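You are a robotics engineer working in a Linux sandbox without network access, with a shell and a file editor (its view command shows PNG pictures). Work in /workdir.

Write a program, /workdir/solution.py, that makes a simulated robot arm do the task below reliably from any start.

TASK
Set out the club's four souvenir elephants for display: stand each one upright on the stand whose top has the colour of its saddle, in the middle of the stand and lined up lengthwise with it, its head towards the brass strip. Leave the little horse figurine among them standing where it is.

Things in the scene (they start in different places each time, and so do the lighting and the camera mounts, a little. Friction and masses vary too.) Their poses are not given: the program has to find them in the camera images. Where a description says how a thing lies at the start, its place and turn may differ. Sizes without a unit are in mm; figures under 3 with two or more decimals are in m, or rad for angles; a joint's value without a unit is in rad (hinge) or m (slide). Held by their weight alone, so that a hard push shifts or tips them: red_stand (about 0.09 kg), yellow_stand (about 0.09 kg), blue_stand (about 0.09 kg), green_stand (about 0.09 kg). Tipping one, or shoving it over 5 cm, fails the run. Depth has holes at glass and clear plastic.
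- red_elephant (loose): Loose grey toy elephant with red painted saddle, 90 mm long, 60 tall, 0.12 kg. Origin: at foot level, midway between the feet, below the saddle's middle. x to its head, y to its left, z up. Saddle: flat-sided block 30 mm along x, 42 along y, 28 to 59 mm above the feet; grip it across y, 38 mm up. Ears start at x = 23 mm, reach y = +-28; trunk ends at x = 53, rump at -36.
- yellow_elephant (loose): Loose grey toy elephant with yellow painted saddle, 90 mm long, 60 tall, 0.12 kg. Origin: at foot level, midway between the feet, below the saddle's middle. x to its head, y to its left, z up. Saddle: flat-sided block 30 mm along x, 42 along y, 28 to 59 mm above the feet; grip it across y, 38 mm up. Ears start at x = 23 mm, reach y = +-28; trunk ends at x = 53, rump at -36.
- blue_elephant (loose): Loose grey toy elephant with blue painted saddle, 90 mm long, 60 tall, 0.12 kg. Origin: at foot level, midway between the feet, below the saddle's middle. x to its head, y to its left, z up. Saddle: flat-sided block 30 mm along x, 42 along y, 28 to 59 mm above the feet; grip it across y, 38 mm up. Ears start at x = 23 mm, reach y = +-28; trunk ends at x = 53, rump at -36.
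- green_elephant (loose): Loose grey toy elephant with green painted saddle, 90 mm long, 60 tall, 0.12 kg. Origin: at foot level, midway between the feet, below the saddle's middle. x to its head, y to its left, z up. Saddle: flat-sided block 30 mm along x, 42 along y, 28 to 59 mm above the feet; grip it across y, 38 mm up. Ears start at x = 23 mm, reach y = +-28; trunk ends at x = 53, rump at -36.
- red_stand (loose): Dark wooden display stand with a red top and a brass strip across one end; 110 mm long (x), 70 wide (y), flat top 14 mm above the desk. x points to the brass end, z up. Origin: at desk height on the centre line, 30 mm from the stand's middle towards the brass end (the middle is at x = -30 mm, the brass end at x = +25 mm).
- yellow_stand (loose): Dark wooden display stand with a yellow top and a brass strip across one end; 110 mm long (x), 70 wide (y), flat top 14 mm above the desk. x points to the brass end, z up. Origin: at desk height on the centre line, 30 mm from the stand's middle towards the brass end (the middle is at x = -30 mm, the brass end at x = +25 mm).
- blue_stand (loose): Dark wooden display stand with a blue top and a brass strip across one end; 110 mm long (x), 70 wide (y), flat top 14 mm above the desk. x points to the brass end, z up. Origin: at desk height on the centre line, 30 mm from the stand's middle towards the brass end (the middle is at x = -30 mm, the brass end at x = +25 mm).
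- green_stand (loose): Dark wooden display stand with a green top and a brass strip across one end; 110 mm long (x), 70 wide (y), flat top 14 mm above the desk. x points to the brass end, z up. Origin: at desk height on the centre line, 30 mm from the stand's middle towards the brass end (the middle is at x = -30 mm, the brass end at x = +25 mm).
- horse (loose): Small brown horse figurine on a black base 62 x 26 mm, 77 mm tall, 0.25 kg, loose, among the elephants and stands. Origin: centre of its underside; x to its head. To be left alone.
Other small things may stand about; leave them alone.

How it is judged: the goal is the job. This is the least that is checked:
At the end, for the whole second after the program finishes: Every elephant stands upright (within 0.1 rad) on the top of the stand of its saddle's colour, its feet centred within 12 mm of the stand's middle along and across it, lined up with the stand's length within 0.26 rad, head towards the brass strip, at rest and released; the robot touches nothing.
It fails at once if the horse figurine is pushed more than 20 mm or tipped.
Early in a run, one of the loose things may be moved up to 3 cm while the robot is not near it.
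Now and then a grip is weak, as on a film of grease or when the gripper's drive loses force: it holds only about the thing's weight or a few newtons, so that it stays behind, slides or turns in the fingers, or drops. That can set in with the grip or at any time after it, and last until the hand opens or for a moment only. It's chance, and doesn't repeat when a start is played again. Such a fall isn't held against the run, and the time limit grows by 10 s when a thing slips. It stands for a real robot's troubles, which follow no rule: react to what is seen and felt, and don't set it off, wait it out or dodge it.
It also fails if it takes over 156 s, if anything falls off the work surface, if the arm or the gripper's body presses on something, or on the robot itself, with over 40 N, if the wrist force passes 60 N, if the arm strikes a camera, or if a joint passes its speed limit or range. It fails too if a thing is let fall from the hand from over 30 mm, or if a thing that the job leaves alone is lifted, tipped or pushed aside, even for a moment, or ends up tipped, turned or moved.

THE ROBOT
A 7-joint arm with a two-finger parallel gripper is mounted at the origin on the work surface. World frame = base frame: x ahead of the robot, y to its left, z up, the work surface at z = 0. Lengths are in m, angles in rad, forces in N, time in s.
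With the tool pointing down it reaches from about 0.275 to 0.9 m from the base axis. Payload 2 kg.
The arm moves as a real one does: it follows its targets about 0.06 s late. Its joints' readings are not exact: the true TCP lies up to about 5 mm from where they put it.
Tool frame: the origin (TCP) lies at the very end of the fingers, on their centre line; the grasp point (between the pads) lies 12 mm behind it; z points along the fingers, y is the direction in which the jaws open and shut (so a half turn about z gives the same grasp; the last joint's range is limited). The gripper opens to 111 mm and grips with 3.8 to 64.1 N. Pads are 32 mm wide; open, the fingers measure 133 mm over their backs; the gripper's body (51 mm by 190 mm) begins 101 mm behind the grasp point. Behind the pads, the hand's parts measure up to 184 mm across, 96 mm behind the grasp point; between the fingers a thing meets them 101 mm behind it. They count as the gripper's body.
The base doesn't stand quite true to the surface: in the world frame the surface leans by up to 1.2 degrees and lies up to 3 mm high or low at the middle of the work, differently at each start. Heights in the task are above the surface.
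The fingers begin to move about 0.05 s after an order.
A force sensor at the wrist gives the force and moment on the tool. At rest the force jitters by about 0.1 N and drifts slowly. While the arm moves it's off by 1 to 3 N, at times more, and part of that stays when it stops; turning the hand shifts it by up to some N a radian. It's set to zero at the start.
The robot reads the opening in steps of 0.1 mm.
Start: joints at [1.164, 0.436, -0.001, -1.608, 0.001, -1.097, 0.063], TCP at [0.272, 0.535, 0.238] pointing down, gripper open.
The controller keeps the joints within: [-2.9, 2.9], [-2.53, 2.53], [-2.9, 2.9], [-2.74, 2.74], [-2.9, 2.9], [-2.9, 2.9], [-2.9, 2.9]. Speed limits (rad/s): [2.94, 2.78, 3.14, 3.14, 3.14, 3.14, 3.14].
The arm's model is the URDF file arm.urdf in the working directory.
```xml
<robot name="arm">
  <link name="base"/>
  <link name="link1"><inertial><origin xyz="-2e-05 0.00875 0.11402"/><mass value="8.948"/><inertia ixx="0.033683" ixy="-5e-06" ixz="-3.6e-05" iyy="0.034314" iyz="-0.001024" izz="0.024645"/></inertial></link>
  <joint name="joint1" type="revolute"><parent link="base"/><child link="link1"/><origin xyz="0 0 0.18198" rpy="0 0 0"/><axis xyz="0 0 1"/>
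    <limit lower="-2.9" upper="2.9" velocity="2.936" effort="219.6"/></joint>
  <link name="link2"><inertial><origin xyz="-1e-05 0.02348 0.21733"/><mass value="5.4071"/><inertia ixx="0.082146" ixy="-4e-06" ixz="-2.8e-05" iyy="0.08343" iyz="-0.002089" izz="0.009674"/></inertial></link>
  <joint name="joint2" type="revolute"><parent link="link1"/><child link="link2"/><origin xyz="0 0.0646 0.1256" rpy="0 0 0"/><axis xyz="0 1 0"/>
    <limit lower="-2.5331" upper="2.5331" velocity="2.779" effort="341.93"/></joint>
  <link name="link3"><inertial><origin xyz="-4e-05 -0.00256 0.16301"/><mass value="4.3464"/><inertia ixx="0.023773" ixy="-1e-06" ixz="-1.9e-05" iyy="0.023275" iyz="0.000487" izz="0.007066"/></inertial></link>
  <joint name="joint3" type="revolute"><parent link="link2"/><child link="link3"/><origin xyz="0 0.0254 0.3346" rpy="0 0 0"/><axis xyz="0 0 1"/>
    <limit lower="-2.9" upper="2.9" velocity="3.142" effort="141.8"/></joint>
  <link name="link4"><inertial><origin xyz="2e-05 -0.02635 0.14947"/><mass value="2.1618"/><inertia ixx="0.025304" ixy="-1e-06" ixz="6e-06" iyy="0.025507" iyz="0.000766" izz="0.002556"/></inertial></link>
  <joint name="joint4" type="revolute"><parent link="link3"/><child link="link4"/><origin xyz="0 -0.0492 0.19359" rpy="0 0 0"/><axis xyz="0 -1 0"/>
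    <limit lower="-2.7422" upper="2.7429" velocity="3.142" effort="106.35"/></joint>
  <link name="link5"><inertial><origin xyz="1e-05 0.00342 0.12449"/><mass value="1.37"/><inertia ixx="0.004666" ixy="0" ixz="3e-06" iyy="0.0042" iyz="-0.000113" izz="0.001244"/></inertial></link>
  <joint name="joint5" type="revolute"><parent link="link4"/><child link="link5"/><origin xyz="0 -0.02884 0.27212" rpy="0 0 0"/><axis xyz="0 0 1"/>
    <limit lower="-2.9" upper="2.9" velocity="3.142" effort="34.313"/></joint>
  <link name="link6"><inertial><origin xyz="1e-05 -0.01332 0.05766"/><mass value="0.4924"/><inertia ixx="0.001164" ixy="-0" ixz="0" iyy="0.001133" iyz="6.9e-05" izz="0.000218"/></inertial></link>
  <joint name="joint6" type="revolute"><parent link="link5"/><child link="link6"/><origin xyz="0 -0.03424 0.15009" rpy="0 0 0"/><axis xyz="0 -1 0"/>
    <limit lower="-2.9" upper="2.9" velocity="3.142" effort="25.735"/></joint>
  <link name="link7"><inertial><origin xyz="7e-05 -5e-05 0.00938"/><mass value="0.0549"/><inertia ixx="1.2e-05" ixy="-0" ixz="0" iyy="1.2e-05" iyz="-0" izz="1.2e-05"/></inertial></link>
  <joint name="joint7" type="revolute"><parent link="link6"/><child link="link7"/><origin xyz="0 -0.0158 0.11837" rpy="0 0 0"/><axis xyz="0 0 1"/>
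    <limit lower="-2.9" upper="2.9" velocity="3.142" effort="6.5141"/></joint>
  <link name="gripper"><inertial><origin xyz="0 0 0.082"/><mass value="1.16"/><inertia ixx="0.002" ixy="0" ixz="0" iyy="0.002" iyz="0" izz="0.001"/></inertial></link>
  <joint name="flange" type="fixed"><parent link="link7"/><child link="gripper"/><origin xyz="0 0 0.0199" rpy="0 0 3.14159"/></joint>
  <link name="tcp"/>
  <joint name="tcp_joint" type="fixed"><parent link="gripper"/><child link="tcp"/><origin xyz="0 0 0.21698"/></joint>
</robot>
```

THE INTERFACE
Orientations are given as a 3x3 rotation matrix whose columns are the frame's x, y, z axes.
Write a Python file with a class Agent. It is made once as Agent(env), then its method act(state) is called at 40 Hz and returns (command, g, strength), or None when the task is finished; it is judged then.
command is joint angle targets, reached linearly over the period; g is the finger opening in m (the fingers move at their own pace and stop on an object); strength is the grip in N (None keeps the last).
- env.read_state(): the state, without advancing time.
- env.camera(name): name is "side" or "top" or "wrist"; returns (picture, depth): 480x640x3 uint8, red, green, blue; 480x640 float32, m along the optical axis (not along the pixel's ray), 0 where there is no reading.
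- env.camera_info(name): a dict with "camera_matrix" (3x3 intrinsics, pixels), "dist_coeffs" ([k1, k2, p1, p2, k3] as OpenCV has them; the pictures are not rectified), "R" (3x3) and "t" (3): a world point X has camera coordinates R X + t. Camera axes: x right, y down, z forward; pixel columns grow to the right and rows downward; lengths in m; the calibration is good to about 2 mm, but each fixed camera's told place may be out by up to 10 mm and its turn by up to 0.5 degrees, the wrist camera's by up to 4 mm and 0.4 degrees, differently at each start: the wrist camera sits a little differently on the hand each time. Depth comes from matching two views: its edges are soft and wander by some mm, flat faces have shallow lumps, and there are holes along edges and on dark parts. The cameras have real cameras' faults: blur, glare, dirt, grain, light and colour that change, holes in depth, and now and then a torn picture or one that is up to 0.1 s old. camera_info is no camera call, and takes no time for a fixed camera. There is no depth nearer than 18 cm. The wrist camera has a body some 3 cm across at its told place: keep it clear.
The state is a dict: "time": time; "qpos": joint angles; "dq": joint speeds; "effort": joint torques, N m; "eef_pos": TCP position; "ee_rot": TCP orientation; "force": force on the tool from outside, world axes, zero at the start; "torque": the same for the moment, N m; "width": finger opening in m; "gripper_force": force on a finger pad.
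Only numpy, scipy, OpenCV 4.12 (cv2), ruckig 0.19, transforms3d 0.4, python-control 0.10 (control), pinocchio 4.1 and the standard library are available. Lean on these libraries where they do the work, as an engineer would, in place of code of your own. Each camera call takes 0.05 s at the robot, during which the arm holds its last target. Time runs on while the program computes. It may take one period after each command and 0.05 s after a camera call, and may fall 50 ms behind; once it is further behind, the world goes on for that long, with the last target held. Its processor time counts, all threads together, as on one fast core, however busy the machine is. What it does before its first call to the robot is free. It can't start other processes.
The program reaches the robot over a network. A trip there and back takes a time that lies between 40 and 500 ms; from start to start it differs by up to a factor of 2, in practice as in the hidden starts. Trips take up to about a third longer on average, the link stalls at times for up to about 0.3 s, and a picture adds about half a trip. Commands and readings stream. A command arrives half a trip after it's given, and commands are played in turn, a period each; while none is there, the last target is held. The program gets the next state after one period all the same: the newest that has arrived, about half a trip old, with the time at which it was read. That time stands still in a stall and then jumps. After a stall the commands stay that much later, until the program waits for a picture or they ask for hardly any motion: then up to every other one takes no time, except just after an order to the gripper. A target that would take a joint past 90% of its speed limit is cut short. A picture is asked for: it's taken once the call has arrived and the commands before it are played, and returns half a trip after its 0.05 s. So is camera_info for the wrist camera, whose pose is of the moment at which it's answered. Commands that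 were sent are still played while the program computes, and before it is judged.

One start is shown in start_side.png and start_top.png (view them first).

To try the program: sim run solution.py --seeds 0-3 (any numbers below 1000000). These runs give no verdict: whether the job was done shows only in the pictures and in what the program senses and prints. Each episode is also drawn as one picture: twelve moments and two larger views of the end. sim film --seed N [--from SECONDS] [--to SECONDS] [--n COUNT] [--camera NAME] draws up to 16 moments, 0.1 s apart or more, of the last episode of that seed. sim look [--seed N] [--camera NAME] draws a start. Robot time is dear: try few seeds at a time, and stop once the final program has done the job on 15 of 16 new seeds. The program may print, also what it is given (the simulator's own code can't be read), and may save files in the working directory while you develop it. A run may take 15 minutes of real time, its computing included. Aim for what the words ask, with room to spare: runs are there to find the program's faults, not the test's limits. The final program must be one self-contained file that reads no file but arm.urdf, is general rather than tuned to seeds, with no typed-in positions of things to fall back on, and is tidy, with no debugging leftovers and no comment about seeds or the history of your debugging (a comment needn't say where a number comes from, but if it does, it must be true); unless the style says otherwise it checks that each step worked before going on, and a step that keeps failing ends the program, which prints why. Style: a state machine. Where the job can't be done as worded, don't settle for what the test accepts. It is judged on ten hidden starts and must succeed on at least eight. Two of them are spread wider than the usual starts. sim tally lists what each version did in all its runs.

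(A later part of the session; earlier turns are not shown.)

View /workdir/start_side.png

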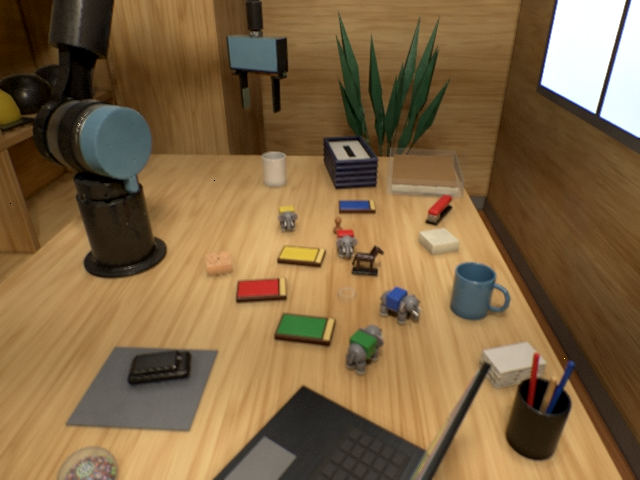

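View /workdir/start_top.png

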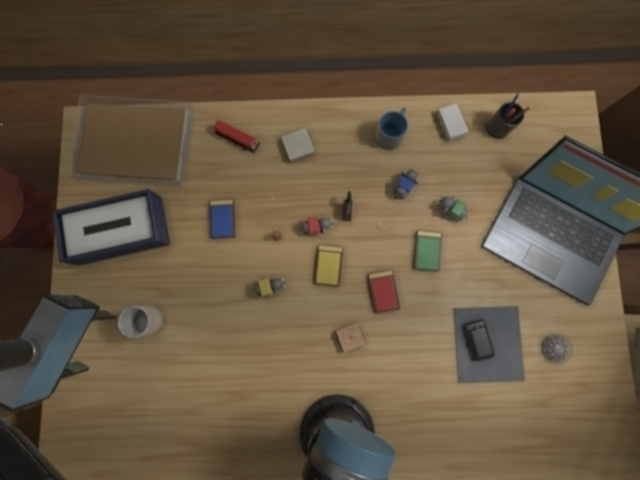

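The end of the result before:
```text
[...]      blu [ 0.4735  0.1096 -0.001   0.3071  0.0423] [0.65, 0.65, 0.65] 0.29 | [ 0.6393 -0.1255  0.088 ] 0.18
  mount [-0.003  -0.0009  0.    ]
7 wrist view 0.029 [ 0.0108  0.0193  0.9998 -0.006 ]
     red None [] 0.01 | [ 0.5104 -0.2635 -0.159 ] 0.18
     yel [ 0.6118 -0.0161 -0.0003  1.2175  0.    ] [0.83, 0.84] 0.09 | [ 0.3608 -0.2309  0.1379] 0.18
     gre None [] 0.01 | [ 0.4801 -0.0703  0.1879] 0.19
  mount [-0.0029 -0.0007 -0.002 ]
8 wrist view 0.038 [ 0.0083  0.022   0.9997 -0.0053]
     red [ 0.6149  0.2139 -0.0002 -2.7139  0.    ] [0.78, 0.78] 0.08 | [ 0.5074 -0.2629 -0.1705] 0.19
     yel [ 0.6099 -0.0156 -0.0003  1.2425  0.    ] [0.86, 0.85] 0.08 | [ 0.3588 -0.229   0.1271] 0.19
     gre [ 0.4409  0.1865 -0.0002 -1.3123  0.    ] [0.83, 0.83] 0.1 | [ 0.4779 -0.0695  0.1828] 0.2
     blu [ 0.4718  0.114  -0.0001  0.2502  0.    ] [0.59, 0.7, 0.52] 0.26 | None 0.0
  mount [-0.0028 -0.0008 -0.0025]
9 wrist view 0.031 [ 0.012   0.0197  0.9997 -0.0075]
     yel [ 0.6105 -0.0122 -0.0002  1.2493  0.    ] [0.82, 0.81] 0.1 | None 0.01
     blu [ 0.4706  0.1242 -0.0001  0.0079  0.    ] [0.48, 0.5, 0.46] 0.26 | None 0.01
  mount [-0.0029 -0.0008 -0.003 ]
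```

```bash
cd /workdir; time sim run dev.py --seeds 1-2
```

```text
seed 1: ran (86.28 s, 2.08 s of it while the program computed)
  peaks (forces smoothed over 0.04 s; joint_speed as a share of its limit): {'wrist_N': 17.97, 'joint_speed': 0.53}
  printed:
          0.0 survey 0.8s [-0.28, 0.64, 0.57, 0.61, -0.19, 0.64] {'red': ([0.42, 0.005], 1.3, [0.56, -0.036], -0.14), 'yellow': ([0.604, 0.138], 1.86, [0.36, -0.241], 0.24), 'green': ([0.664, 0.224], -0.99, [0.551, -0.149], -0.16), 'blue': ([0.535, -0.268], -1.27, [0.436, 0.209], -0.11)}[ 0.0777 -0.0083 -0.1949]
          0.8 choose 0.5s  
          1.3 find_stand 2.4s  
          3.8 find_elephant 2.8s [0.84, 0.83] clear 0.0068 cost 0.0 open 0.066 e [ 0.5449 -0.2768  0.0001] [0. 0. 1.]
          6.6 take 3.8s  held [0.0002 0.     0.0299] pitch -0.000 w 0.0419
         10.4 check_hold 0.6s [0.89] held [ 0.0005 -0.0003  0.0305] pitch -0.002 w 0.0419
         11.0 carry 4.3s  zmax 0.099 q [ 0.5   0.48  0.   -2.04  0.01 -0.63  0.6 ]
         15.3 align 0.4s [0.89] held [ 0.0004 -0.0003  0.0304] pitch -0.000 w 0.0419
         15.8 set_down 2.8s  err [ 0.0003 -0.0001 -0.0012] F [-1.5 -2.7 17.3]
         18.6 let_go 1.1s  
      21.0 s  blue elephant placed: -0.2 mm along, +0.2 mm across, turned +0.00 rad
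         19.7 find_elephant 1.3s [0.84, 0.84] 
         21.0 choose 0.3s  
         21.3 find_stand 2.1s [0.78, 0.81] 
         23.4 find_elephant 2.3s [0.83, 0.83] clear 0.0105 cost 5.0 open 0.066 e [ 0.4202 -0.0243 -0.    ] [0. 0. 1.]
         25.8 take 4.6s  held [-0.0102  0.      0.0295] pitch 0.390 w 0.0421
         30.4 check_hold 0.6s [0.89] held [-0.0116 -0.0002  0.0293] pitch 0.386 w 0.0421
         31.0 carry 2.0s  zmax 0.082 q [ 0.14  0.5  -0.14 -2.15  0.07 -0.11  0.08]
         33.0 align 0.5s [0.9] held [-0.0116 -0.0001  0.0292] pitch 0.386 w 0.0421
         33.5 set_down 3.0s  err [ 0.002  -0.0002 -0.0003] F [-5.7  1.2 16.5]
         36.5 let_go 1.2s  
      39.8 s  red elephant placed: +1.7 mm along, +1.1 mm across, turned -0.01 rad
         37.7 find_elephant 2.1s [0.85, 0.83] 
         39.8 choose 0.4s  
         40.2 find_stand 1.6s  
         41.8 find_elephant 2.8s [0.83, 0.83] clear 0.0105 cost 5.0 open 0.066 e [0.6718 0.2163 0.0001] [0. 0. 1.]
         44.5 take 4.2s  held [-0.0102  0.      0.0293] pitch 0.390 w 0.0420
         48.8 check_hold 0.6s [0.9] held [-0.0103 -0.0001  0.03  ] pitch 0.385 w 0.0420
         49.3 carry 3.6s  zmax 0.095 q [-0.28  0.48  0.08 -2.21 -0.29 -0.09  0.27]
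         52.9 align 1.0s [0.88] held [-0.01   -0.0001  0.0301] pitch 0.381 w 0.0420
         53.9 set_down 2.8s  err [ 0.0018 -0.0007 -0.0002] F [-5.1  1.7 15.4]
         56.7 let_go 1.1s  
      59.9 s  green elephant placed: +1.5 mm along, +0.5 mm across, turned -0.01 rad
         57.9 find_elephant 2.0s [0.83, 0.84] 
         59.9 choose 0.3s  
         60.1 find_stand 2.1s  
         62.2 find_elephant 2.9s [0.85, 0.85] clear 0.0105 cost 5.0 open 0.066 e [0.6124 0.1291 0.    ] [0. 0. 1.]
         65.1 take 4.1s  held [-0.0102  0.      0.0291] pitch 0.390 w 0.0419
         69.2 check_hold 0.6s [0.89] held [-0.0108 -0.0003  0.0287] pitch 0.391 w 0.0419
         69.8 carry 3.5s  zmax 0.080 q [-0.87  0.39  0.07 -2.26  0.84 -0.43 -1.8 ]
         73.3 align 0.9s [0.9] held [-0.0108 -0.0004  0.0286] pitch 0.391 w 0.0419
         74.2 set_down 2.6s  err [ 0.0004  0.     -0.0008] F [-3.9 -0.  17.5]
         76.9 let_go 1.2s  
      80.1 s  yellow elephant placed: +2.1 mm along, +1.0 mm across, turned -0.00 rad
         78.0 find_elephant 2.1s [0.84, 0.83] 
         80.1 choose 0.0s  
         80.1 inspect 4.4s [0.66, 0.65, 0.56, 0.11, 0.61] 
      84.5 s  all four elephants stand on their stands
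    log /workdir/logs/1799216490_6119.pkl
seed 2: ran (91.86 s, 2.34 s of it while the program computed)
  peaks (forces smoothed over 0.04 s; joint_speed as a share of its limit): {'wrist_N': 17.17, 'joint_speed': 0.49}
  printed:
          0.0 survey 0.8s [-0.29, 0.57, 0.64, 0.58, -0.11, 0.5] {'red': ([0.619, 0.217], -2.77, [0.511, -0.266], -0.13), 'yellow': ([0.614, -0.017], 1.22, [0.362, -0.234], 0.16), 'green': ([0.442, 0.186], -1.33, [0.482, -0.071], 0.14), 'blue': ([0.464, 0.087], 0.29, [0.64, -0.124], 0.04)}[ 0.0787 -0.0116 -0.1954]
          0.8 choose 0.4s  
          1.3 find_stand 4.3s  
          5.6 find_elephant 2.4s [0.83, 0.83] clear 0.0105 cost 5.0 open 0.066 e [ 0.6117 -0.0137 -0.0002] [0. 0. 1.]
          8.0 take 4.2s  held [-0.0103  0.      0.0293] pitch 0.390 w 0.0419
         12.2 check_hold 0.6s [0.87] held [-0.0111 -0.0001  0.0293] pitch 0.386 w 0.0419
         12.7 carry 2.5s  zmax 0.086 q [-0.89  0.38  0.07 -2.32  0.99 -0.38 -1.9 ]
         15.2 align 0.9s [0.89] held [-0.0111 -0.0001  0.0292] pitch 0.389 w 0.0419
         16.1 set_down 2.9s  err [ 0.0006 -0.     -0.0017] F [-3.3 -0.5 16.3]
         18.9 let_go 1.1s  
      22.3 s  yellow elephant placed: +2.4 mm along, +0.1 mm across, turned +0.00 rad
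         20.1 find_elephant 2.3s [0.82, 0.82] 
         22.3 choose 0.2s  
         22.6 find_stand 1.8s  
         24.4 find_elephant 3.9s [0.81, 0.82] clear 0.0105 cost 5.0 open 0.066 e [ 0.6114  0.2199 -0.0004] [0. 0. 1.]
         28.4 take 4.3s  held [-0.01   0.     0.029] pitch 0.390 w 0.0420
         32.7 check_hold 0.4s [0.84] held [-0.0089 -0.0002  0.0296] pitch 0.385 w 0.0420
         33.1 carry 4.4s  zmax 0.089 q [-0.64  0.48  0.13 -2.12  0.55 -0.22 -0.92]
         37.5 align 1.0s [0.84] held [-0.0088 -0.0003  0.0296] pitch 0.381 w 0.0420
         38.5 set_down 2.9s  err [ 0.0015 -0.0012 -0.0008] F [-3.7  2.  16.5]
         41.4 let_go 1.1s  
      44.6 s  red elephant placed: +1.9 mm along, -0.1 mm across, turned -0.01 rad
         42.5 find_elephant 2.1s [0.82, 0.82] 
         44.6 choose 0.3s  
         44.9 find_stand 1.9s  
         46.8 find_elephant 2.8s [0.84, 0.85] clear 0.0105 cost 5.0 open 0.066 e [ 0.4363  0.1897 -0.0002] [0. 0. 1.]
         49.5 take 4.1s  held [-0.0103  0.      0.0294] pitch 0.390 w 0.0419
         53.7 check_hold 0.6s [0.87] held [-0.0106  0.0001  0.0308] pitch 0.389 w 0.0419
         54.2 carry 4.0s  zmax 0.112 q [-0.41  0.36  0.25 -2.5  -0.64  0.1   0.32]
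         58.3 align 1.0s [0.89] held [-0.0106  0.0001  0.0308] pitch 0.388 w 0.0419
         59.2 set_down 3.2s  err [0.0012 0.     0.0015] F [-3.9 -0.6 15.9]
         62.4 let_go 1.3s  
      66.9 s  green elephant placed: +0.3 mm along, +0.2 mm across, turned +0.00 rad
         63.8 find_elephant 3.2s [0.82, 0.82] 
         66.9 choose 0.3s  
         67.2 find_stand 2.0s  
         69.2 find_elephant 3.7s [0.83, 0.82, 0.82, 0.82] clear 0.0105 cost 5.0 open 0.066 e [ 0.47    0.1152 -0.0002] [0. 0. 1.]
         72.9 take 4.8s  held [-0.0107  0.      0.0299] pitch 0.391 w 0.0419
         77.7 check_hold 0.9s [0.88] held [-0.0107 -0.      0.0301] pitch 0.386 w 0.0419
         78.7 carry 2.3s  zmax 0.081 q [-0.26  0.55  0.08 -1.98  0.29 -0.24 -0.51]
         81.0 align 0.3s [0.88] held [-0.0108 -0.0001  0.0301] pitch 0.386 w 0.0419
         81.2 set_down 2.3s  err [ 0.0015 -0.0006 -0.0008] F [-2.8  0.8 11.5]
         83.5 let_go 1.1s  
      86.5 s  blue elephant placed: +1.5 mm along, -0.1 mm across, turned -0.00 rad
         84.7 find_elephant 1.9s [0.83, 0.83] 
         86.5 choose 0.0s  
         86.5 inspect 3.6s [0.67, 0.5, 0.04, 0.61, 0.64] 
      90.2 s  all four elephants stand on their stands
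    log /workdir/logs/1799216498_6120.pkl
seed 1 drawn, picture: /workdir/pics/film_5_1.png
seed 2 drawn, picture: /workdir/pics/film_5_2.png
2 run

real	4m40.508s
user	0m0.092s
sys	0m0.034s
```

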